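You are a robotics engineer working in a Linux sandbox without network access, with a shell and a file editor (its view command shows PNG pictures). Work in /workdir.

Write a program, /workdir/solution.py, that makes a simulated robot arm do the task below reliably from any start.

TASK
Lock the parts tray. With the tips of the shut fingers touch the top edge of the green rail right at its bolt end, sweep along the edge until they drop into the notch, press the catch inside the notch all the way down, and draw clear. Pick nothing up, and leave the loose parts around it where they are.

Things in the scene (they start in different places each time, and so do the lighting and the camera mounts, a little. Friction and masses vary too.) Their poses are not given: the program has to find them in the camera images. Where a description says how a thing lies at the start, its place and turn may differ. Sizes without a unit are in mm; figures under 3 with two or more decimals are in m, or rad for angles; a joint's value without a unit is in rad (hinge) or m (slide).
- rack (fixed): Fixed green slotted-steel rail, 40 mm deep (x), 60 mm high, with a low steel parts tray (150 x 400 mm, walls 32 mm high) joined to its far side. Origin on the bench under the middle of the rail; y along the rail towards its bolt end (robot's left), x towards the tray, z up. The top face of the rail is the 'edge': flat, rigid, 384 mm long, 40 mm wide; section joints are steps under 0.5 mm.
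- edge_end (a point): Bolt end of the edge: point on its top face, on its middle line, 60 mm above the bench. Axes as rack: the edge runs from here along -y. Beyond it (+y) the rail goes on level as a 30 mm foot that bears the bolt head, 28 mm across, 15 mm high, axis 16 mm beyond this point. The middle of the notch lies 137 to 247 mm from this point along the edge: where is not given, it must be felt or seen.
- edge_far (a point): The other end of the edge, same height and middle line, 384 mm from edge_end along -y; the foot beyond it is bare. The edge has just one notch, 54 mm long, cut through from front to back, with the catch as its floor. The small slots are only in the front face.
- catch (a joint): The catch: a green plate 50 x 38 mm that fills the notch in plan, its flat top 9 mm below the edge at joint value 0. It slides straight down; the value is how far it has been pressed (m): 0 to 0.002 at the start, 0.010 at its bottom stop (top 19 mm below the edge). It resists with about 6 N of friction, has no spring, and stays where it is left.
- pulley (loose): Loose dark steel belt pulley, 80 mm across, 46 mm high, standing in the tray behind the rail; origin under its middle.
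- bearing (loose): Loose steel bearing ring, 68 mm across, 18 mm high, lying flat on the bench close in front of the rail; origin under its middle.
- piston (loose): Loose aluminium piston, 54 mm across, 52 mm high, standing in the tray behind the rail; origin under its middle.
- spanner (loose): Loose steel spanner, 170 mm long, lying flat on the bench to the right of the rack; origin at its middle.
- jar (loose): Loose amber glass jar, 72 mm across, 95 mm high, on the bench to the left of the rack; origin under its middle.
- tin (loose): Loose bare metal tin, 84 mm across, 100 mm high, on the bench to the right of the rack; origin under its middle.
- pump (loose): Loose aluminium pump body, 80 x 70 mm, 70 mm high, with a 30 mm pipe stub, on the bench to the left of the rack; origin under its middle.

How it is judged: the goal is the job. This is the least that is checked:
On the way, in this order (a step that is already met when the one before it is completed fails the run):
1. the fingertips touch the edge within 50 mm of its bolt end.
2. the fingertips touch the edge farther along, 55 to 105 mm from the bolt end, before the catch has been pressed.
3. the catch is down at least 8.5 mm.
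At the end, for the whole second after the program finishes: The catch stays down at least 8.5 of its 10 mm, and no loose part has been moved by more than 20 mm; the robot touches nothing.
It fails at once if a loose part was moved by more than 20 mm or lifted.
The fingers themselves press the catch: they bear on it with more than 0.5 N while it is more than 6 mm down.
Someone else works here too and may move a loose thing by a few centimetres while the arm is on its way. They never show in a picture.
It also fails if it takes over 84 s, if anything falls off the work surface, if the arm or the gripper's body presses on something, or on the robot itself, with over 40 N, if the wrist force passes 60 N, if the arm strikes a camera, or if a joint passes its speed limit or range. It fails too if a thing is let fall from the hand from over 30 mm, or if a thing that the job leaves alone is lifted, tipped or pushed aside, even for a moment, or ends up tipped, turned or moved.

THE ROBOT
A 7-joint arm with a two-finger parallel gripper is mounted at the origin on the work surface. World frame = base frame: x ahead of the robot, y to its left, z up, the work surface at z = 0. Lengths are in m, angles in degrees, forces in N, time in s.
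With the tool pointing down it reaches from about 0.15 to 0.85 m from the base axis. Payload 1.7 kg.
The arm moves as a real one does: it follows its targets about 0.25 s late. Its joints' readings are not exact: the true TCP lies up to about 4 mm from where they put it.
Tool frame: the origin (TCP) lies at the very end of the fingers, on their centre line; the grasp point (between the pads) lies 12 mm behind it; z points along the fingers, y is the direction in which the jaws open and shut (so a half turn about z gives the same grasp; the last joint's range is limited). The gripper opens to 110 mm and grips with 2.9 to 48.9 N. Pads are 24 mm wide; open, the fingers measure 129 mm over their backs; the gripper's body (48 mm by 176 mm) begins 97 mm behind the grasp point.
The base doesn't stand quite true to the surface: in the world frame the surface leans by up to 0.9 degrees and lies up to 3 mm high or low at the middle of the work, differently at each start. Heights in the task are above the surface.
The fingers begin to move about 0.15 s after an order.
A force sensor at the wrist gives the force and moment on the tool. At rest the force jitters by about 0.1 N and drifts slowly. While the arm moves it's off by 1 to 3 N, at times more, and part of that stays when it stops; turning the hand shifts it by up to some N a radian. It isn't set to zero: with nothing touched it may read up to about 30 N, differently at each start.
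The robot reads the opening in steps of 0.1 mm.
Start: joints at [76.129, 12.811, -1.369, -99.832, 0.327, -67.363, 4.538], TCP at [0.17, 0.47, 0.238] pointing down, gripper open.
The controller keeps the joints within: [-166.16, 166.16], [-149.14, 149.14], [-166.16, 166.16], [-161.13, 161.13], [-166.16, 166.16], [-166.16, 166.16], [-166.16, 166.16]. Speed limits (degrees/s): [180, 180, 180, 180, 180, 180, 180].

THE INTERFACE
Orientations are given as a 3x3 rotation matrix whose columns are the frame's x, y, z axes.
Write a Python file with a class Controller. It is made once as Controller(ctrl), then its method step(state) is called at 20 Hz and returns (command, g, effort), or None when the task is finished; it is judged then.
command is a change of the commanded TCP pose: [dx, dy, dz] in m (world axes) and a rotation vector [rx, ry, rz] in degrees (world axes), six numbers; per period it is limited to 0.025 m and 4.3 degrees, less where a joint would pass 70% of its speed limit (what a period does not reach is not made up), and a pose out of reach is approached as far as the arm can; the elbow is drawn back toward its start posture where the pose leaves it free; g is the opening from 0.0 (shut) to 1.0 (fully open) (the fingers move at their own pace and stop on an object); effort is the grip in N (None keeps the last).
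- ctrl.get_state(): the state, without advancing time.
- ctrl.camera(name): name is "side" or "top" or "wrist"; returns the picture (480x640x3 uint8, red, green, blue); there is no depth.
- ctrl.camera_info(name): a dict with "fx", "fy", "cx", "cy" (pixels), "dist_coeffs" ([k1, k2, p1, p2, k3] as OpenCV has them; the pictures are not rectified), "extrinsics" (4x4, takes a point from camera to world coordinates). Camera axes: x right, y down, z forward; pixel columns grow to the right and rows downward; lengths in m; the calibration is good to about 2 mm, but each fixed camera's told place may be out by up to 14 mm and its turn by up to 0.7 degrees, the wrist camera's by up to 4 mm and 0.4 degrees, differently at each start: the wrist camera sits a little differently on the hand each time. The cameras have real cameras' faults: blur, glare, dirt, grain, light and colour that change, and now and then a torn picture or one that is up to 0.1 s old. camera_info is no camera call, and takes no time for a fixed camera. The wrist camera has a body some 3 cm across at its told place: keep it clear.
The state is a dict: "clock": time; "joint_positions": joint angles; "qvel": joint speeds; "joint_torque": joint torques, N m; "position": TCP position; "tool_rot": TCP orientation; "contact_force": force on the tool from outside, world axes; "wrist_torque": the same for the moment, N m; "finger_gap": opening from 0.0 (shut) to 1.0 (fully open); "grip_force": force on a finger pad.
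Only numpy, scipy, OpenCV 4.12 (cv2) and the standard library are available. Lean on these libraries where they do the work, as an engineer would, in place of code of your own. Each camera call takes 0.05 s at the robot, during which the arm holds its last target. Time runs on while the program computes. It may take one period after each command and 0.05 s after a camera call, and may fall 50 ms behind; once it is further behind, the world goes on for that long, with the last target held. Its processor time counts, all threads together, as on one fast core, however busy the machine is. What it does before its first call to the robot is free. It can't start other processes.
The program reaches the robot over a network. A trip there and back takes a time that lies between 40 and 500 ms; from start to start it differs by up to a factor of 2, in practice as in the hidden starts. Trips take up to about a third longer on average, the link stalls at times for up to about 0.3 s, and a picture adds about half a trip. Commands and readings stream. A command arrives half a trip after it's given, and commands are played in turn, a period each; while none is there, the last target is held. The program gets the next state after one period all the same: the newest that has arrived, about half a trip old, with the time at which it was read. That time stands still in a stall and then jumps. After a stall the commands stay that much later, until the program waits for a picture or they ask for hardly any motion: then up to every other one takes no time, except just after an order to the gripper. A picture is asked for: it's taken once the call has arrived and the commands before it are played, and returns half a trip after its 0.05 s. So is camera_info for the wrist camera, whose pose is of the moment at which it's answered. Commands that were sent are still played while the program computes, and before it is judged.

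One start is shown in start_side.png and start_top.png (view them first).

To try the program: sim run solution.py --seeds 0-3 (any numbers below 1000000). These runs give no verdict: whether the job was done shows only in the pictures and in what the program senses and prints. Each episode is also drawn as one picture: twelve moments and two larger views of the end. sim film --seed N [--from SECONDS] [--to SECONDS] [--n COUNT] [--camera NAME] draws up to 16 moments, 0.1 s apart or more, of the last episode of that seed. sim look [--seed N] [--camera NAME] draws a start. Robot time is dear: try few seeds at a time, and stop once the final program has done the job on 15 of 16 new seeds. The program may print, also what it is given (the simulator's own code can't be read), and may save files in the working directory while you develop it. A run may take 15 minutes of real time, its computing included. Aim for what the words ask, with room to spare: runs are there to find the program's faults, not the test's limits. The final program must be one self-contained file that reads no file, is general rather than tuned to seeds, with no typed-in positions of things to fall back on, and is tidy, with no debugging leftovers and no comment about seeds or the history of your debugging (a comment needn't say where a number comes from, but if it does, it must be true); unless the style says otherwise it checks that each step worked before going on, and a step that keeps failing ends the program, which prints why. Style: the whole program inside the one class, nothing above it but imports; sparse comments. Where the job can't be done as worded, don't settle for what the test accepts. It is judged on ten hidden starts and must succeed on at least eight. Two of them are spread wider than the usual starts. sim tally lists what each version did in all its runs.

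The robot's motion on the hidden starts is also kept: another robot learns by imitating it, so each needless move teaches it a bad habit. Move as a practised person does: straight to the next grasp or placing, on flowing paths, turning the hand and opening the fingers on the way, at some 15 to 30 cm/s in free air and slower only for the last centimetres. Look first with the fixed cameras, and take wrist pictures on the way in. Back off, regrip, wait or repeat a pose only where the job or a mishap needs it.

View /workdir/start_side.png

View /workdir/start_top.png

```bash
cd /workdir; ls -la; sim --help; sim run --help; sim look --help; sim film --help; python3 -V; nproc
```

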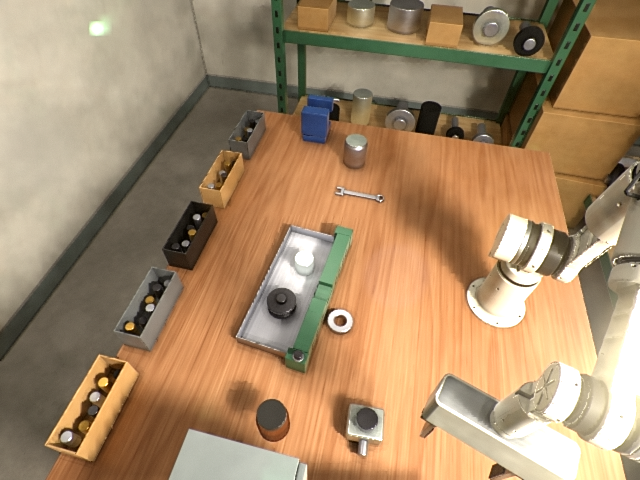

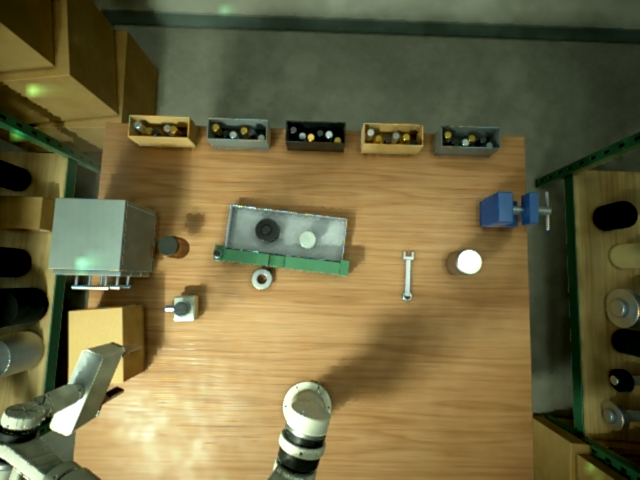

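```text
total 800
drwxr-xr-x  3 agent agent   4096 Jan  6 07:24 .
drwxr-xr-x 23 root  root    4096 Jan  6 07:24 ..
drwxr-xr-x  2 agent agent   4096 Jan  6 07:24 pics
-rw-r--r--  1 agent agent 438060 Jan  1  1970 start_side.png
-rw-r--r--  1 agent agent 365522 Jan  1  1970 start_top.png
usage: sim [-h] {run,look,film,tally} ...

positional arguments:
  {run,look,film,tally}

options:
  -h, --help            show this help message and exit
usage: sim run [-h] [--seeds SEEDS] [--film] program

positional arguments:
  program

options:
  -h, --help     show this help message and exit
  --seeds SEEDS
  --film
usage: sim look [-h] [--seed SEED] [--camera CAMERA]

options:
  -h, --help       show this help message and exit
  --seed SEED
  --camera CAMERA
usage: sim film [-h] [--seed SEED] [--from START] [--to STOP] [--n N]
                [--camera CAMERA]

options:
  -h, --help       show this help message and exit
  --seed SEED
  --from START
  --to STOP
  --n N
  --camera CAMERA
Python 3.13.15
4
```

```bash
cd /workdir; cat > probe.py <<'E'
import numpy as np, cv2, pickle, time, os
class Controller:
    def __init__(s, ctrl):
        s.c=ctrl
    def step(s, st):
        d={'st':st}
        for n in ('top','side','wrist'):
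            d[n]=(s.c.camera(n), s.c.camera_info(n))
            print(n, s.c.get_state()['clock'])
        k=len(os.listdir('/workdir/data'))
        pickle.dump(d,open(f'/workdir/data/p{k}.pkl','wb'))
        np.set_printoptions(precision=4,suppress=True)
        if k==0:
            print(st)
            for n in ('top','side','wrist'): print(n,d[n][1])
        return None
E
mkdir -p data; sim run probe.py --seeds 0; ls data pics; for s in 1 2 3; do sim look --seed $s; done; sim tally
```

```text
seed 0: ran (1.87 s)
  peaks (forces smoothed over 0.04 s; joint_speed as a share of its limit): {'wrist_N': 0.02, 'joint_speed': 0.0}
  printed:
    top 0.125
    side 0.2667
    wrist 0.525
    {'clock': 0.0, 'joint_positions': array([ 76.1288,  12.8505,  -1.3662, -99.8654,   0.3326, -67.3662,
             4.5381]), 'qvel': array([-0.0843, -0.0357, -0.0764,  0.0414,  0.0531,  0.0246,  0.0233]), 'joint_torque': array([ -0.0451, -18.854 ,  -0.7998,  10.3529,  -0.4799,   0.0025,
             0.0239]), 'position': array([0.1698, 0.4699, 0.2379]), 'tool_rot': array([[ 0.3399,  0.9405, -0.0004],
           [ 0.9405, -0.3399, -0.0013],
           [-0.0014,  0.0001, -1.    ]]), 'contact_force': array([ 2.694,  4.926, -8.235]), 'wrist_torque': array([ 0.1222, -0.158 , -0.0558]), 'grip_force': 0.0, 'finger_gap': 0.9995649809679175}
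    top {'fx': 348.24, 'fy': 348.24, 'cx': 324.18, 'cy': 243.70000000000002, 'dist_coeffs': array([0., 0., 0., 0., 0.]), 'extrinsics': array([[-0.013 , -0.9941,  0.1074,  0.4316],
           [-0.9999,  0.0137,  0.0055, -0.0451],
           [-0.0069, -0.1073, -0.9942,  1.2055],
           [ 0.    ,  0.    ,  0.    ,  1.    ]])}
    side {'fx': 393.66, 'fy': 392.64, 'cx': 311.07, 'cy': 241.75, 'dist_coeffs': array([-0.0514,  0.0538, -0.0002,  0.0007, -0.0175]), 'extrinsics': array([[-0.9641, -0.2161,  0.1546,  0.3718],
           [-0.2652,  0.7467, -0.61  ,  0.6609],
           [ 0.0164, -0.6291, -0.7772,  0.9455],
           [ 0.    ,  0.    ,  0.    ,  1.    ]])}
    wrist {'fx': 342.52, 'fy': 339.82, 'cx': 319.5, 'cy': 239.5, 'dist_coeffs': array([-0.1879,  0.02  ,  0.    ,  0.    ,  0.    ]), 'extrinsics': array([[ 0.9406, -0.3279, -0.0886,  0.1962],
           [-0.3396, -0.9079, -0.2457,  0.5438],
           [ 0.0002,  0.2612, -0.9653,  0.4176],
           [ 0.    ,  0.    ,  0.    ,  1.    ]])}
1 run
data:
p0.pkl

pics:
picture: /workdir/pics/look_1.png
picture: /workdir/pics/look_2.png
picture: /workdir/pics/look_3.png
version 1, probe.py: 1 runs, on seeds 0; peak wrist force 0 N, highest fall 0 mm, largest shift of a thing to be left alone 0 mm
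The program as it stands hasn't run.
```

View /workdir/pics/look_1.png

View /workdir/pics/look_2.png

```bash
cd /workdir; python3 -c "
import pickle,cv2,numpy as np
d=pickle.load(open('data/p0.pkl','rb'))
a=cv2.resize(d['top'][0][180:300,200:380],None,fx=6,fy=6,interpolation=cv2.INTER_CUBIC)
b=cv2.resize(d['side'][0][210:390,220:380],None,fx=4,fy=4,interpolation=cv2.INTER_CUBIC)
c=np.zeros((720,1080+640+640,3),np.uint8);c[:,:1080]=a;c[:,1080:1720]=b;c[:480,1720:]=d['wrist'][0]
cv2.imwrite('v.png',c[...,::-1])"; sim look --seed 4 --camera top; sim look --seed 4 --camera wrist; python3 -c "
import cv2,glob
for f in glob.glob('/workdir/pics/*'): print(f,cv2.imread(f).shape)"
```

View /workdir/v.png

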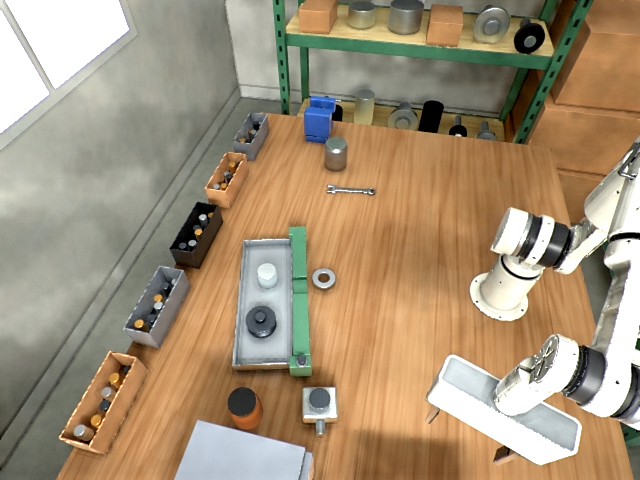

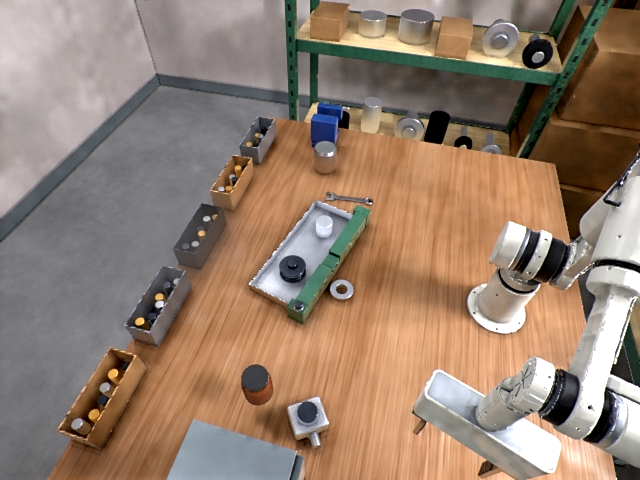

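```text
picture: /workdir/pics/look_4.png
picture: /workdir/pics/look_5.png
/workdir/pics/look_5.png (480, 640, 3)
/workdir/pics/look_4.png (480, 640, 3)
/workdir/pics/look_3.png (480, 640, 3)
/workdir/pics/look_1.png (480, 640, 3)
/workdir/pics/look_2.png (480, 640, 3)
```

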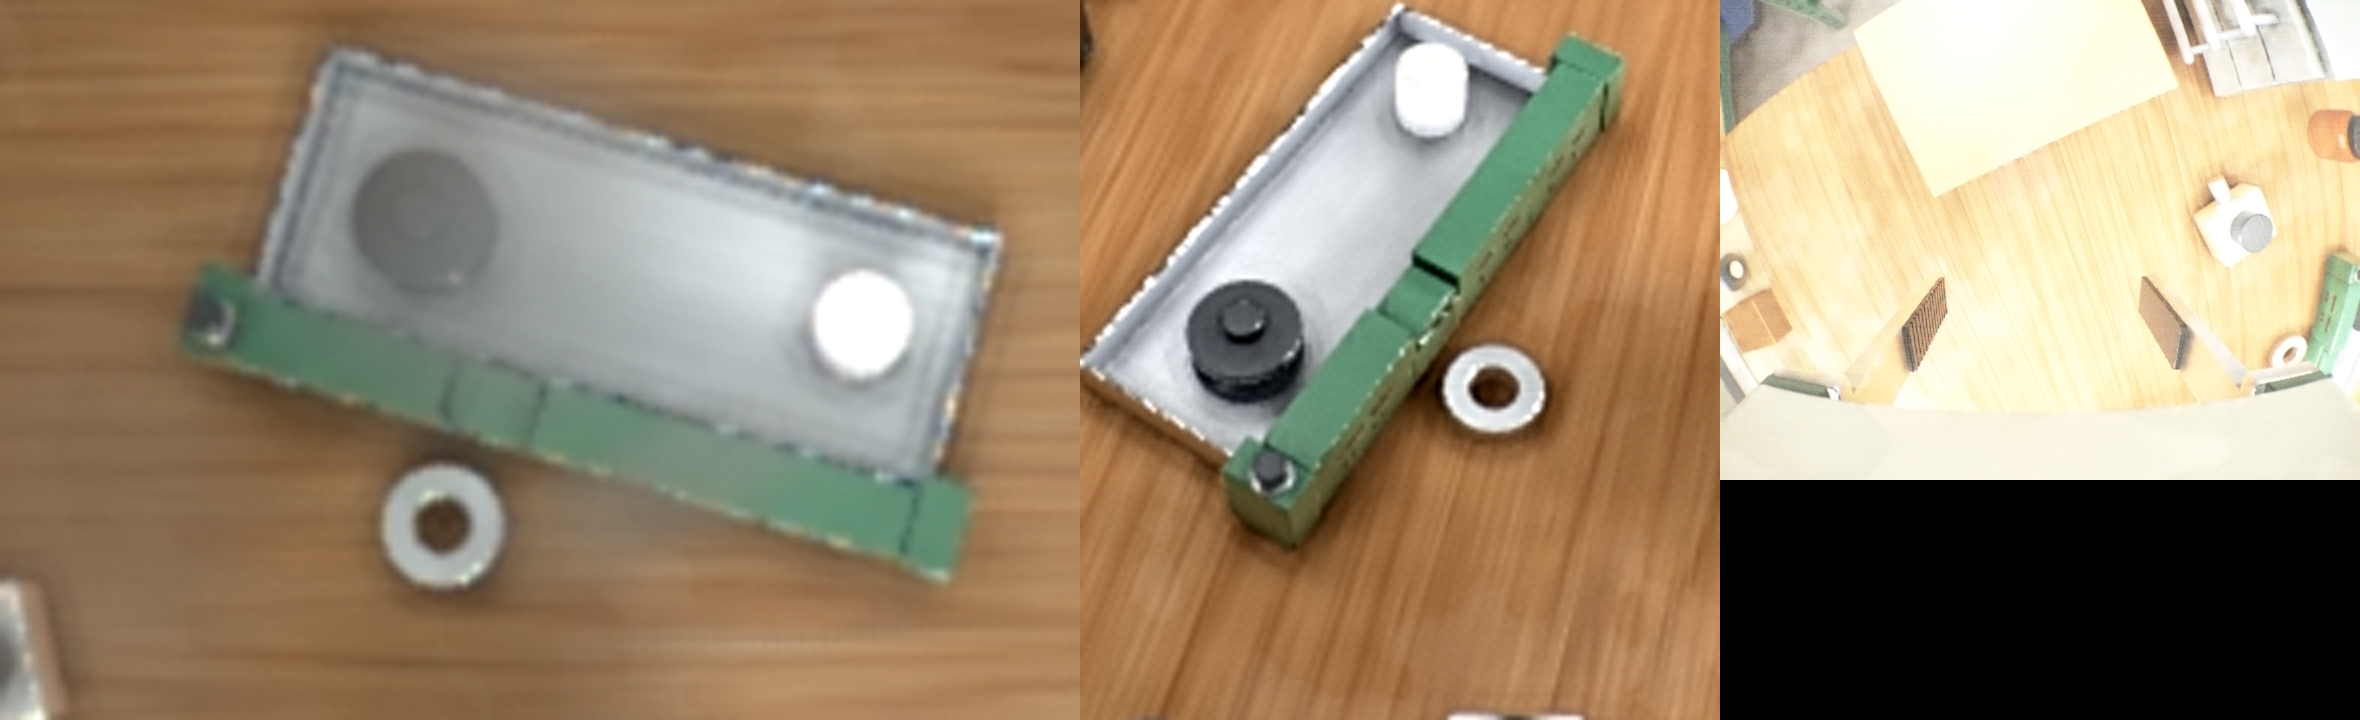

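```bash
cd /workdir; cat > exp1.py <<'E'
import numpy as np, cv2, pickle, os
from scipy.spatial.transform import Rotation as Rot
def project(P,info):
    T=np.array(info['extrinsics']); q=(P-T[:3,3])@T[:3,:3]
    x=q[...,0]/q[...,2]; y=q[...,1]/q[...,2]; k1,k2,p1,p2,k3=info['dist_coeffs']; r=x*x+y*y
    f=1+r*(k1+r*(k2+r*k3))
    return (info['fx']*(x*f+2*p1*x*y+p2*(r+2*x*x))+info['cx']).astype('f4'),(info['fy']*(y*f+p1*(r+2*y*y)+2*p2*x*y)+info['cy']).astype('f4')
def green(im):
    f=im.astype('f4'); return (f[...,1]-np.maximum(f[...,0],f[...,2]))/(f.sum(2)+30)
def coarse(im,info):
    c=.005; xs=np.arange(0,1.0,c); ys=np.arange(-.65,.65,c)
    X,Y=np.meshgrid(xs,ys,indexing='ij'); u,v=project(np.dstack([X,Y,X*0+.055]),info)
    g=np.clip(cv2.remap(green(im),u,v,cv2.INTER_LINEAR)/.04,0,1)
    a=np.arange(-50,51)*c; A,B=np.meshgrid(a,a,indexing='ij'); best=(-1,)
    for yaw in np.radians(np.arange(-50,51,2)):
        x=abs(A*np.cos(yaw)+B*np.sin(yaw)); y=abs(-A*np.sin(yaw)+B*np.cos(yaw))
        i=(x<.021)&(y<.222); o=(x<.045)&(y<.245)&~i
        _,m,_,l=cv2.minMaxLoc(cv2.filter2D(g,-1,(i/i.sum()-o/o.sum()).astype('f4')))
        if m>best[0]: best=(m,xs[l[1]],ys[l[0]],yaw)
    return best
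class Controller:
    def __init__(s,c): s.c=c; s.g=s.run(); s.log=[]; s.d={}
    def step(s,st):
        s.st=st
        r=next(s.g,None)
        s.log.append((dict(st),s.p.copy()))
        if r is None:
            s.d['log']=s.log; pickle.dump(s.d,open(f'/workdir/data/e{len(os.listdir("/workdir/data"))}.pkl','wb'))
        return r
    def go(s,p,R=None):
        R=s.R if R is None else R
        cmd=np.r_[p-s.p,(R*s.R.inv()).as_rotvec(degrees=True)]; s.p=np.array(p); s.R=R
        return cmd,0.,30.
    def move(s,p,R,T):
        p0,R0=s.p,s.R; rv=(R*R0.inv()).as_rotvec(); n=int(T*20)
        for k in range(1,n+1):
            t=k/n; t=t**3*(10-15*t+6*t*t)
            yield s.go(p0+t*(p-p0),Rot.from_rotvec(rv*t)*R0)
    def hold(s,n):
        for _ in range(n): yield s.go(s.p)
    def run(s):
        s.p=s.st['position'].copy(); s.R=Rot.from_matrix(s.st['tool_rot'])
        s.d['w0']=(s.c.camera_info('wrist'),s.st)
        e=[]
        for n in ('top','side'):
            s.d[n]=(s.c.camera(n),s.c.camera_info(n)); e.append(coarse(*s.d[n])); print(n,e[-1])
        _,x,y,a=np.mean(e,0)
        ax=np.array([np.cos(a),np.sin(a),0]); ay=np.array([-np.sin(a),np.cos(a),0])
        R=Rot.from_matrix(np.c_[ax,-ay,[0,0,-1]])
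        p=np.array([x,y,.15])+ay*.16
        yield from s.move(p,R,2.6)
        s.d['wa']=(s.c.camera('wrist'),s.c.get_state(),len(s.log))
        yield from s.hold(15)
        s.d['wb']=(s.c.camera('wrist'),s.c.get_state(),s.c.camera_info('wrist'))
        yield from s.move(p-[0,0,.075],R,1.)
        yield from s.hold(10)
        f0=s.st['contact_force'][2]
        while s.st['contact_force'][2]-f0<4 and s.p[2]>.04: yield s.go(s.p-[0,0,.0004])
        yield from s.hold(20)
        s.d['wc']=(s.c.camera('wrist'),s.c.get_state(),s.c.camera_info('wrist'))
        for _ in range(130):
            f=s.st['contact_force'][2]-f0
            if np.linalg.norm(s.st['contact_force'][:2]-s.log[70][0]['contact_force'][:2])>20: break
            yield s.go(s.p-ay*.0015+[0,0,np.clip((f-10)*.00001,-.0002,.0002)])
        yield from s.hold(10)
        yield from s.move(s.p+[0,0,.06],R,1.)
E
sim run exp1.py --seeds 0; ls data pics; python3 -c "import matplotlib"
```

```text
seed 0: ran (17.33 s, 0.65 s of it while the program computed)
  peaks (forces smoothed over 0.04 s; joint_speed as a share of its limit): {'wrist_N': 44.32, 'joint_speed': 0.17}
  printed:
    top (0.830431342124939, np.float64(0.535), np.float64(0.055000000000000604), np.float64(-0.3141592653589793))
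    side (0.7870131134986877, np.float64(0.52), np.float64(0.07000000000000062), np.float64(-0.2792526803190927))
seed 0 drawn, picture: /workdir/pics/film_2_0.png
1 run
data:
e1.pkl
p0.pkl

pics:
film_2_0.png
look_1.png
look_2.png
look_3.png
look_4.png
look_5.png
Traceback (most recent call last):
  File "<string>", line 1, in <module>
    import matplotlib
ModuleNotFoundError: No module named 'matplotlib'
```

View /workdir/pics/film_2_0.png

```bash
cd /workdir; python3 -c "
import pickle,cv2,numpy as np
np.set_printoptions(precision=1,suppress=True,linewidth=200)
d=pickle.load(open('data/e1.pkl','rb'))
cv2.imwrite('v.png',np.hstack([d[k][0] for k in ('wa','wb','wc')])[...,::-1])
print(d['wa'][1]['clock'],d['wa'][1]['position']*1e3,d['wa'][2])
for i,(s,p) in enumerate(d['log']):
  if i>85 or i%3==0: print(i,'%.2f'%s['clock'],p*1e3,s['position']*1e3,s['contact_force'],'%.3f'%s['finger_gap'])
"
```

View /workdir/v.png

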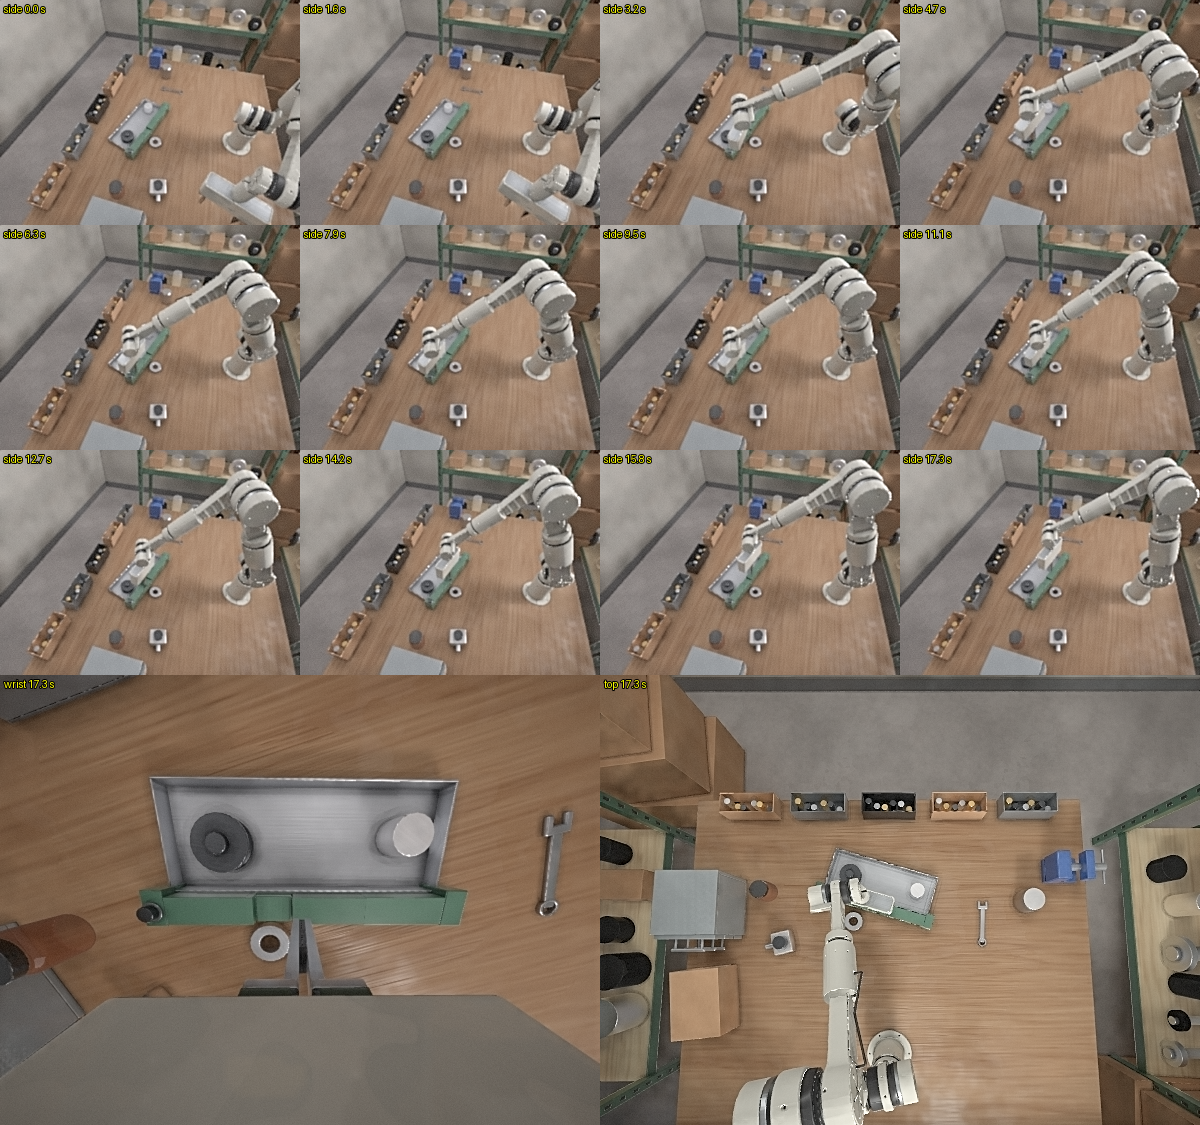

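```text
3.775 [571.4 217.6 151.2] 52
0 0.00 [169.9 469.9 237.9] [169.8 469.9 237.9] [ 2.7  4.9 -8.2] 1.000
3 1.16 [171.5 468.9 237.5] [169.8 469.9 237.9] [ 2.7  4.7 -8.3] 1.000
6 1.31 [177.8 464.9 236.2] [169.8 469.9 237.9] [ 2.7  5.  -8. ] 0.941
9 1.46 [190.9 456.7 233.3] [170.4 469.8 237.9] [ 2.5  5.  -8.7] 0.735
12 1.60 [211.7 443.6 228.8] [175.1 467.1 236.9] [ 2.4  6.1 -8.3] 0.528
15 1.76 [240.  425.8 222.7] [186.  460.3 234.7] [ 2.2  5.7 -9.2] 0.297
18 1.90 [274.8 403.9 215.1] [201.8 450.5 231.7] [ 3.1  4.9 -8.3] 0.091
21 2.06 [314.6 378.8 206.4] [227.6 434.8 226.9] [ 2.9  5.2 -8.1] 0.005
24 2.21 [357.5 351.9 197.1] [259.  415.4 219.7] [ 0.6  4.7 -8.1] 0.005
27 2.35 [401.1 324.4 187.6] [293.4 393.5 211.8] [ 3.5  4.9 -9. ] 0.005
30 2.51 [443.2 298.  178.5] [335.8 366.1 201.9] [ 2.1  3.2 -9.7] 0.005
33 2.66 [481.6 273.8 170.1] [378.4 339.5 192.8] [ 4.2  4.3 -8.4] 0.005
36 2.81 [514.4 253.2 163. ] [420.6 312.8 183.6] [ 4.7  3.8 -9. ] 0.005
39 2.96 [540.2 237.  157.4] [460.3 287.4 175. ] [ 3.9  3.6 -7.4] 0.005
42 3.11 [558.4 225.5 153.5] [496.1 264.9 167.3] [ 6.1  4.8 -8.6] 0.005
45 3.25 [569.1 218.8 151.1] [523.7 246.8 161.1] [ 4.8  2.6 -7.8] 0.005
48 3.41 [573.6 216.  150.2] [547.6 229.9 156.2] [ 3.5  2.  -8. ] 0.005
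51 3.55 [574.3 215.5 150. ] [561.2 222.7 153.2] [ 5.   1.9 -9.2] 0.005
54 3.88 [574.3 215.5 150. ] [572.9 216.8 150.8] [ 4.6  2.6 -8.3] 0.005
57 4.03 [574.3 215.5 150. ] [573.8 216.2 150.3] [ 3.8  3.  -8. ] 0.005
60 4.18 [574.3 215.5 150. ] [574.5 216.4 150.3] [ 4.3  2.7 -8.4] 0.005
63 4.33 [574.3 215.5 150. ] [574.5 216.1 150.6] [ 4.2  2.9 -8.4] 0.005
66 4.48 [574.3 215.5 150. ] [574.4 215.9 150.6] [ 4.2  2.9 -8.6] 0.005
69 4.89 [574.3 215.5 148. ] [574.4 215.8 150.6] [ 4.4  2.8 -8.6] 0.005
72 5.04 [574.3 215.5 137.8] [574.5 215.7 150.5] [ 4.1  2.4 -8.5] 0.005
75 5.19 [574.3 215.5 119.5] [574.6 215.9 149. ] [ 3.9  1.9 -8.2] 0.005
78 5.34 [574.3 215.5  98.8] [574.9 216.  142.9] [ 4.3  2.7 -7.7] 0.005
81 5.49 [574.3 215.5  82.8] [574.7 215.9 127.6] [ 4.2  2.  -7.4] 0.005
84 5.64 [574.3 215.5  75.6] [574.4 215.8 108.3] [ 3.4  2.6 -8.4] 0.005
86 5.73 [574.3 215.5  75. ] [574.3 215.7  97.2] [ 5.3  2.1 -7.1] 0.005
87 5.79 [574.3 215.5  75. ] [574.2 215.7  91.4] [ 4.7  1.7 -8. ] 0.005
88 5.83 [574.3 215.5  75. ] [574.2 215.7  87.8] [ 4.7  2.2 -8.9] 0.005
89 5.88 [574.3 215.5  75. ] [574.2 215.7  84.3] [ 4.6  1.9 -7.8] 0.005
90 5.94 [574.3 215.5  75. ] [574.2 215.7  81.2] [ 5.   2.5 -8.5] 0.005
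91 5.99 [574.3 215.5  75. ] [574.3 215.7  79.4] [ 4.9  3.3 -8.3] 0.005
92 6.04 [574.3 215.5  75. ] [574.4 215.7  78.2] [ 4.6  2.7 -8.3] 0.005
93 6.08 [574.3 215.5  75. ] [574.4 215.8  77.5] [ 4.4  3.3 -8.7] 0.005
94 6.14 [574.3 215.5  75. ] [574.5 215.8  76.9] [ 4.2  2.9 -8.3] 0.005
95 6.17 [574.3 215.5  75. ] [574.5 215.8  76.6] [ 4.3  2.8 -8.1] 0.005
96 6.23 [574.3 215.5  75. ] [574.5 215.8  76.1] [ 4.2  2.5 -8.3] 0.005
97 6.29 [574.3 215.5  74.6] [574.4 215.8  75.7] [ 4.2  2.3 -8.4] 0.005
98 6.33 [574.3 215.5  74.2] [574.4 215.8  75.4] [ 4.3  2.6 -8.2] 0.005
99 6.38 [574.3 215.5  73.8] [574.3 215.7  75. ] [ 4.5  2.8 -8.5] 0.005
100 6.43 [574.3 215.5  73.4] [574.2 215.7  74.9] [ 4.3  2.7 -8.3] 0.005
101 6.48 [574.3 215.5  73. ] [574.2 215.7  74.9] [ 4.3  2.8 -8.3] 0.005
102 6.54 [574.3 215.5  72.6] [574.3 215.7  74.9] [ 4.3  2.7 -8.2] 0.005
103 6.59 [574.3 215.5  72.2] [574.4 215.8  74.9] [ 4.4  2.8 -8.4] 0.005
104 6.62 [574.3 215.5  71.8] [574.4 215.8  74.9] [ 4.1  2.8 -8.1] 0.005
105 6.69 [574.3 215.5  71.4] [574.4 215.8  74.6] [ 4.7  2.9 -8.1] 0.005
106 6.74 [574.3 215.5  71. ] [574.4 215.8  74.3] [ 4.3  2.9 -8.2] 0.005
107 6.79 [574.3 215.5  70.6] [574.4 215.8  74. ] [ 4.3  2.8 -8.4] 0.005
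108 6.83 [574.3 215.5  70.2] [574.4 215.8  73.8] [ 4.5  2.8 -8.2] 0.005
109 6.89 [574.3 215.5  69.8] [574.4 215.8  73.3] [ 4.3  2.7 -7.8] 0.005
110 6.94 [574.3 215.5  69.4] [574.4 215.8  73. ] [ 4.2  3.  -8.2] 0.005
111 6.99 [574.3 215.5  69. ] [574.4 215.8  72.6] [ 4.4  2.9 -8.1] 0.005
112 7.04 [574.3 215.5  68.6] [574.4 215.8  72.3] [ 4.2  2.8 -8.2] 0.005
113 7.09 [574.3 215.5  68.2] [574.5 215.8  72. ] [ 3.9  3.  -8.2] 0.005
114 7.14 [574.3 215.5  67.8] [574.5 215.8  71.7] [ 4.2  3.  -7.8] 0.005
115 7.19 [574.3 215.5  67.4] [574.5 215.8  71.4] [ 4.4  3.  -7.9] 0.005
116 7.24 [574.3 215.5  67. ] [574.5 215.9  71.1] [ 4.6  3.1 -8.6] 0.005
117 7.28 [574.3 215.5  66.6] [574.6 215.9  70.8] [ 4.6  2.9 -8.3] 0.005
118 7.34 [574.3 215.5  66.2] [574.6 215.9  70.5] [ 4.7  2.4 -8.4] 0.005
119 7.39 [574.3 215.5  65.8] [574.6 215.9  70.2] [ 4.3  2.7 -7.9] 0.005
120 7.43 [574.3 215.5  65.4] [574.6 215.9  69.9] [ 4.4  2.7 -8.3] 0.005
121 7.49 [574.3 215.5  65. ] [574.6 215.9  69.3] [ 4.5  2.8 -8. ] 0.005
122 7.54 [574.3 215.5  64.6] [574.6 215.9  68.8] [ 4.8  3.3 -8.3] 0.005
123 7.59 [574.3 215.5  64.2] [574.5 215.9  68.3] [ 4.6  2.8 -8.4] 0.005
124 7.63 [574.3 215.5  63.8] [574.5 215.8  67.8] [ 4.5  2.8 -8.3] 0.005
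125 7.69 [574.3 215.5  63.4] [574.5 215.8  67.2] [ 4.7  3.1 -8.2] 0.005
126 7.74 [574.3 215.5  63. ] [574.5 215.8  66.8] [ 4.5  3.1 -8.3] 0.005
127 7.79 [574.3 215.5  63. ] [574.5 215.8  66.5] [ 3.   2.9 -2.6] 0.005
128 7.84 [574.3 215.5  63. ] [574.5 215.8  66.5] [0.5 2.2 2.5] 0.005
129 7.88 [574.3 215.5  63. ] [574.5 215.8  66.5] [-0.4  2.3  5.3] 0.005
130 7.93 [574.3 215.5  63. ] [574.5 215.8  66.5] [-1.7  2.   9.3] 0.005
131 7.98 [574.3 215.5  63. ] [574.5 215.8  66.5] [-2.1  1.8 10.7] 0.005
132 8.03 [574.3 215.5  63. ] [574.5 215.8  66.5] [-2.2  1.7 11.4] 0.005
133 8.09 [574.3 215.5  63. ] [574.5 215.8  66.4] [-2.3  2.  12.2] 0.005
134 8.13 [574.3 215.5  63. ] [574.5 215.8  66.4] [-2.1  1.8 12.2] 0.005
135 8.18 [574.3 215.5  63. ] [574.5 215.8  66.4] [-2.4  1.7 12.9] 0.005
136 8.24 [574.3 215.5  63. ] [574.5 215.8  66.4] [-2.7  1.8 13.3] 0.005
137 8.29 [574.3 215.5  63. ] [574.5 215.8  66.4] [-2.7  1.9 13.2] 0.005
138 8.34 [574.3 215.5  63. ] [574.5 215.8  66.4] [-2.8  1.9 13.6] 0.005
139 8.39 [574.3 215.5  63. ] [574.5 215.8  66.4] [-2.8  1.6 13.5] 0.005
140 8.44 [574.3 215.5  63. ] [574.5 215.8  66.4] [-3.   1.9 13.5] 0.005
141 8.49 [574.3 215.5  63. ] [574.5 215.8  66.4] [-2.6  1.7 13.4] 0.005
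142 8.54 [574.3 215.5  63. ] [574.5 215.8  66.4] [-2.7  1.7 13.6] 0.005
143 8.59 [574.3 215.5  63. ] [574.5 215.8  66.4] [-2.8  1.7 13.6] 0.005
144 8.64 [574.3 215.5  63. ] [574.5 215.8  66.4] [-3.   1.7 13.5] 0.005
145 8.69 [574.3 215.5  63. ] [574.5 215.8  66.4] [-2.9  1.8 13.6] 0.005
146 8.73 [574.3 215.5  63. ] [574.5 215.8  66.4] [-2.6  1.7 13.6] 0.005
147 8.79 [573.8 214.1  63.1] [574.5 215.8  66.4] [-2.7  1.7 13.5] 0.005
148 9.09 [573.4 212.6  63.2] [574.5 215.8  66.4] [-3.   1.8 13.7] 0.005
149 9.14 [573.  211.2  63.4] [574.5 215.8  66.4] [-2.8  1.9 13.8] 0.005
150 9.18 [572.5 209.8  63.5] [574.5 215.8  66.4] [-3.   1.7 13.7] 0.005
151 9.23 [572.1 208.3  63.6] [574.5 215.8  66.4] [-2.8  2.1 13.4] 0.005
152 9.28 [571.6 206.9  63.7] [574.5 215.8  66.4] [-2.3  3.  12.9] 0.005
153 9.33 [571.2 205.5  63.8] [574.5 215.8  66.4] [-1.6  4.4 11.7] 0.005
154 9.38 [570.8 204.   63.9] [574.5 215.8  66.4] [-0.6  6.1 10.3] 0.005
155 9.44 [570.3 202.6  64. ] [574.5 215.7  66.4] [0.1 8.2 8.9] 0.005
156 9.45 [569.9 201.2  64. ] [574.5 215.7  66.4] [0.6 8.3 8.2] 0.005
157 9.53 [569.5 199.7  64.1] [574.5 215.7  66.5] [ 2.8 10.9  5.3] 0.005
158 9.59 [569.  198.3  64.1] [574.5 215.7  66.5] [ 4.6 13.3  3.4] 0.005
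159 9.63 [568.6 196.9  64.1] [574.4 215.1  66.5] [ 6.2 11.1  2.5] 0.005
160 9.69 [568.1 195.4  64.1] [574.1 213.5  66.5] [ 6.2 10.4  2. ] 0.005
161 9.73 [567.7 194.   64.1] [573.9 212.4  66.4] [ 6.  10.3  1.8] 0.005
162 9.79 [567.3 192.6  64.1] [573.6 210.7  66.4] [ 5.7 10.4  1.6] 0.005
163 9.84 [566.8 191.1  64.1] [573.2 209.2  66.4] [ 6.3 10.1  2. ] 0.005
164 9.89 [566.4 189.7  64.1] [572.8 207.7  66.4] [5.5 9.6 1.2] 0.005
165 9.94 [565.9 188.3  64.1] [572.4 206.1  66.4] [ 6.1 10.   0.8] 0.005
166 9.99 [565.5 186.8  64.1] [572.  204.6  66.4] [ 5.6 10.1  0.6] 0.005
167 10.03 [565.1 185.4  64.1] [571.6 203.3  66.4] [ 6.2 10.4  0. ] 0.005
168 10.09 [564.6 184.   64.1] [571.2 201.4  66.3] [6.5 9.7 0.9] 0.005
169 10.14 [564.2 182.5  64. ] [570.7 199.9  66.3] [ 6.5 10.1  0.3] 0.005
170 10.18 [563.8 181.1  64. ] [570.4 198.6  66.3] [6.3 9.8 0.4] 0.005
171 10.24 [563.3 179.6  64. ] [569.9 196.9  66.3] [5.8 9.7 0.9] 0.005
172 10.29 [562.9 178.2  64. ] [569.5 195.5  66.3] [6.4 8.8 0.6] 0.005
173 10.34 [562.4 176.8  64. ] [569.  194.1  66.3] [6.3 9.  0.3] 0.005
174 10.38 [562.  175.3  64. ] [568.7 192.9  66.3] [6.1 9.3 0.4] 0.005
175 10.44 [561.6 173.9  64. ] [568.2 191.2  66.2] [ 6.1 10.1  0.7] 0.005
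176 10.49 [561.1 172.5  64. ] [567.7 189.7  66.2] [6.5 9.  0.4] 0.005
177 10.53 [560.7 171.   64. ] [567.4 188.5  66.2] [6.5 9.2 0.8] 0.005
178 10.59 [560.2 169.6  64. ] [566.9 186.9  66.2] [6.5 9.5 0.9] 0.005
179 10.63 [559.8 168.2  63.9] [566.5 185.7  66.2] [6.9 8.5 0.8] 0.005
180 10.68 [559.4 166.7  63.9] [566.1 184.5  66.2] [6.6 9.  1.3] 0.005
181 10.73 [558.9 165.3  63.9] [565.6 182.8  66.2] [6.5 8.9 0.6] 0.005
182 10.78 [558.5 163.9  63.9] [565.2 181.3  66.1] [5.6 8.8 0.8] 0.005
183 10.84 [558.1 162.4  63.9] [564.7 179.7  66.1] [6.2 9.  0.3] 0.005
184 10.89 [557.6 161.   63.9] [564.3 178.2  66.1] [6.6 9.  0.8] 0.005
185 10.94 [557.2 159.6  63.9] [563.8 176.8  66.1] [6.6 9.  0.2] 0.005
186 10.99 [556.7 158.1  63.9] [563.4 175.4  66.1] [6.3 9.4 0.1] 0.005
187 11.04 [556.3 156.7  63.9] [563.  173.9  66.1] [6.6 9.  0.7] 0.005
188 11.09 [555.9 155.3  63.8] [562.5 172.5  66.1] [6.4 8.8 0.3] 0.005
189 11.13 [555.4 153.8  63.8] [562.2 171.3  66. ] [6.1 8.7 0.5] 0.005
190 11.19 [555.  152.4  63.8] [561.7 169.7  66. ] [5.8 9.6 0.2] 0.005
191 11.24 [554.5 151.   63.8] [561.3 168.2  66. ] [6.2 9.5 0.3] 0.005
192 11.28 [554.1 149.5  63.8] [560.9 167.1  66. ] [5.8 9.2 0.5] 0.005
193 11.33 [553.7 148.1  63.8] [560.5 165.7  66. ] [5.7 9.2 0.3] 0.005
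194 11.38 [553.2 146.7  63.8] [560.  164.3  66. ] [6.  9.1 0.6] 0.005
195 11.44 [552.8 145.2  63.8] [559.5 162.6  66. ] [ 6.4  8.9 -0.2] 0.005
196 11.48 [552.4 143.8  63.7] [559.2 161.5  65.9] [ 6.3  9.5 -0.1] 0.005
197 11.54 [551.9 142.4  63.7] [558.7 159.8  65.9] [6.5 9.1 0.2] 0.005
198 11.59 [551.5 140.9  63.7] [558.3 158.5  65.9] [6.3 9.8 1. ] 0.005
199 11.64 [551.  139.5  63.7] [557.8 157.1  65.9] [6.2 9.  1.8] 0.005
200 11.68 [550.6 138.   63.7] [557.5 155.9  65.9] [6.6 9.  1.5] 0.005
201 11.72 [550.2 136.6  63.7] [557.1 154.8  65.9] [6.8 9.1 1.4] 0.005
202 11.79 [549.7 135.2  63.7] [556.6 152.9  65.9] [6.5 9.3 0.6] 0.005
203 11.84 [549.3 133.7  63.7] [556.2 151.6  65.8] [6.3 9.  0.9] 0.005
204 11.88 [548.8 132.3  63.7] [555.9 150.6  65.8] [6.2 9.  0.5] 0.005
205 11.94 [548.4 130.9  63.7] [555.3 148.8  65.8] [7.3 9.6 0.8] 0.005
206 11.99 [548.  129.4  63.7] [554.9 147.4  65.8] [6.7 9.5 0.8] 0.005
207 12.04 [547.5 128.   63.7] [554.4 146.1  65.8] [6.4 9.3 0.6] 0.005
208 12.09 [547.1 126.6  63.6] [554.  144.7  65.8] [7.1 9.7 0.8] 0.005
209 12.14 [546.7 125.1  63.6] [553.6 143.3  65.8] [6.9 9.4 0.6] 0.005
210 12.19 [546.2 123.7  63.6] [553.2 142.   65.7] [6.6 9.3 0.7] 0.005
211 12.23 [545.8 122.3  63.6] [552.8 140.9  65.7] [6.5 9.9 1.1] 0.005
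212 12.29 [545.3 120.8  63.6] [552.3 139.1  65.7] [6.2 9.9 0.8] 0.005
213 12.34 [544.9 119.4  63.6] [551.8 137.6  65.7] [ 6.4 10.   1.2] 0.005
214 12.39 [544.5 118.   63.6] [551.4 136.2  65.7] [5.9 9.9 0.8] 0.005
215 12.44 [544.  116.5  63.6] [551.  134.8  65.7] [ 5.9 10.1  1.1] 0.005
216 12.48 [543.6 115.1  63.6] [550.6 133.6  65.6] [ 6.5 10.   1.3] 0.005
217 12.54 [543.1 113.7  63.6] [550.1 131.9  65.6] [ 6.6 10.   1.1] 0.005
218 12.59 [542.7 112.2  63.6] [549.7 130.4  65.6] [ 6.3 10.1  0.8] 0.005
219 12.64 [542.3 110.8  63.6] [549.2 129.   65.6] [6.1 9.8 1.1] 0.005
220 12.68 [541.8 109.4  63.6] [548.9 128.   65.6] [6.2 9.2 0.4] 0.005
221 12.73 [541.4 107.9  63.5] [548.4 126.3  65.5] [6.2 9.1 0.4] 0.005
222 12.78 [540.9 106.5  63.5] [547.8 124.6  65.4] [ 5.7  6.7 -0.4] 0.005
223 12.84 [540.5 105.1  63.5] [547.3 122.8  65.3] [6.1 8.8 0.1] 0.005
224 12.89 [540.1 103.6  63.5] [546.8 121.3  65.3] [6.  8.8 0.3] 0.005
225 12.93 [539.6 102.2  63.5] [546.4 120.1  65.3] [6.3 8.7 0.1] 0.005
226 12.98 [539.2 100.8  63.5] [546.  118.7  65.3] [6.4 8.4 0.3] 0.005
227 13.04 [538.8  99.3  63.5] [545.5 117.   65.2] [ 6.7  8.4 -0.1] 0.005
228 13.09 [538.3  97.9  63.4] [544.7 115.1  65. ] [ 5.8  4.1 -7. ] 0.005
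229 13.12 [537.9  96.4  63.3] [543.4 112.9  64.3] [ 3.9  3.  -7.2] 0.005
230 13.18 [537.4  95.   63.2] [541.1 109.1  63.1] [ 4.1  2.9 -8.1] 0.005
231 13.23 [537.   93.6  63.1] [540.  106.5  62.7] [ 4.3  2.5 -8.8] 0.005
232 13.28 [536.6  92.1  63. ] [539.5 104.8  62.8] [ 3.8  2.6 -9.2] 0.005
233 13.33 [536.1  90.7  62.9] [539.3 102.9  63. ] [ 4.1  2.6 -8.3] 0.005
234 13.39 [535.7  89.3  62.8] [539.1 101.2  63.3] [ 4.7  2.7 -8.2] 0.005
235 13.44 [535.2  87.8  62.7] [538.9  99.8  63.5] [ 3.7  3.5 -8. ] 0.005
236 13.49 [534.8  86.4  62.6] [538.5  98.3  63.6] [ 3.5  3.  -8.4] 0.005
237 13.53 [534.4  85.   62.5] [538.2  97.1  63.6] [ 4.1  3.6 -8.7] 0.005
238 13.59 [533.9  83.5  62.4] [537.6  95.5  63.6] [ 4.6  2.6 -8.7] 0.005
239 13.64 [533.5  82.1  62.3] [537.2  94.1  63.6] [ 4.1  2.3 -8.8] 0.005
240 13.69 [533.1  80.7  62.2] [536.8  92.7  63.5] [ 4.6  3.  -8.1] 0.005
241 13.74 [532.6  79.2  62.1] [536.4  91.3  63.4] [ 4.3  2.8 -8.2] 0.005
242 13.78 [532.2  77.8  62. ] [536.   90.1  63.4] [ 4.4  2.8 -7.9] 0.005
243 13.83 [531.7  76.4  61.9] [535.6  88.7  63.3] [ 3.7  2.3 -8.3] 0.005
244 13.88 [531.3  74.9  61.8] [535.1  87.3  63.2] [ 3.9  2.6 -8.4] 0.005
245 13.94 [530.9  73.5  61.7] [534.6  85.6  63.1] [ 3.5  2.7 -8.3] 0.005
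246 13.99 [530.4  72.1  61.6] [534.2  84.2  63. ] [ 3.7  2.9 -7.3] 0.005
247 14.04 [530.   70.6  61.5] [533.7  82.7  62.9] [ 4.2  3.3 -8.2] 0.005
248 14.08 [529.5  69.2  61.4] [533.4  81.5  62.8] [ 4.2  3.  -7.5] 0.005
249 14.14 [529.1  67.8  61.3] [533.3  81.2  62.8] [ 4.7  9.2 -7.9] 0.004
250 14.19 [528.7  66.3  61.2] [533.3  81.1  62.8] [ 5.3 11.9 -8.3] 0.004
251 14.24 [528.2  64.9  61.1] [533.3  81.1  62.8] [ 5.8 14.2 -8. ] 0.004
252 14.28 [527.8  63.5  61. ] [533.3  81.1  62.9] [ 6.1 15.9 -8.2] 0.004
253 14.33 [527.4  62.   60.9] [533.3  81.   62.9] [ 6.7 18.  -8. ] 0.004
254 14.38 [526.9  60.6  60.8] [533.3  81.   62.9] [ 7.2 19.9 -8.3] 0.004
255 14.44 [526.9  60.6  60.8] [533.3  81.   62.9] [ 7.9 22.7 -8.5] 0.004
256 14.49 [526.9  60.6  60.8] [533.2  80.9  62.9] [ 8.4 24.9 -8.2] 0.004
257 14.53 [526.9  60.6  60.8] [533.2  80.9  62.9] [ 9.  26.7 -8. ] 0.004
258 14.58 [526.9  60.6  60.8] [533.2  80.9  63. ] [ 9.3 28.9 -8.6] 0.004
259 14.63 [526.9  60.6  60.8] [533.2  80.8  63. ] [ 9.6 30.6 -8.5] 0.004
260 14.68 [526.9  60.6  60.8] [533.2  80.8  63. ] [10.1 33.  -8.7] 0.004
261 14.74 [526.9  60.6  60.8] [533.2  80.8  63. ] [10.5 34.2 -9.1] 0.004
262 14.79 [526.9  60.6  60.8] [533.2  80.8  63. ] [10.8 35.  -9. ] 0.004
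263 14.83 [526.9  60.6  60.8] [533.2  80.8  63. ] [10.7 35.5 -9.1] 0.004
264 14.89 [526.9  60.6  60.8] [533.2  80.8  63. ] [11.1 35.8 -8.8] 0.004
265 14.93 [526.9  60.6  60.9] [533.2  80.8  63. ] [11.3 36.  -9.1] 0.004
266 14.99 [526.9  60.6  61.3] [533.2  80.8  63. ] [11.5 36.3 -9. ] 0.004
267 15.04 [526.9  60.6  62.4] [533.2  80.8  63. ] [11.1 36.3 -9.1] 0.004
268 15.08 [526.9  60.6  64.3] [533.2  80.8  63. ] [11.1 36.5 -9. ] 0.004
269 15.14 [526.9  60.6  67. ] [533.2  80.8  63. ] [11.2 36.4 -9.2] 0.004
270 15.18 [526.9  60.6  70.6] [533.2  80.8  63.1] [11.4 36.4 -9.5] 0.004
271 15.24 [526.9  60.6  74.9] [533.2  80.8  63.1] [ 12.1  36.3 -11.6] 0.004
272 15.28 [526.9  60.6  79.9] [533.2  80.8  63.1] [ 12.7  36.  -14.8] 0.004
273 15.34 [526.9  60.6  85.2] [533.1  80.8  63.3] [ 14.   35.4 -22.8] 0.004
274 15.39 [526.9  60.6  90.8] [533.1  80.7  63.5] [ 17.5  34.6 -32.9] 0.004
275 15.44 [526.9  60.6  96.4] [532.9  80.5  64.1] [ 20.8  33.6 -38.7] 0.004
276 15.47 [526.9  60.6 101.8] [530.8  76.7  65.9] [ 3.7  3.1 -7.6] 0.005
277 15.54 [526.9  60.6 106.7] [525.9  64.5  70.7] [ 3.1  0.8 -8.9] 0.005
278 15.59 [526.9  60.6 111. ] [525.8  60.9  74.6] [ 4.7  1.1 -8.5] 0.005
279 15.63 [526.9  60.6 114.6] [525.7  59.9  78.4] [ 4.8  2.  -8.6] 0.005
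280 15.69 [526.9  60.6 117.3] [526.2  59.7  84.3] [ 4.9  2.2 -9. ] 0.005
281 15.73 [526.9  60.6 119.2] [526.6  59.7  88.6] [ 5.7  2.8 -7.8] 0.005
282 15.79 [526.9  60.6 120.3] [527.   59.8  94.6] [ 5.3  3.1 -8.6] 0.005
283 15.83 [526.9  60.6 120.7] [527.2  59.8  98.7] [ 4.8  3.  -8. ] 0.005
284 15.88 [526.9  60.6 120.8] [527.3  59.8 103.4] [ 5.1  3.  -8.4] 0.005
285 15.94 [526.9  60.6 120.8] [527.4  59.8 108.2] [ 4.6  3.1 -8.4] 0.005
```

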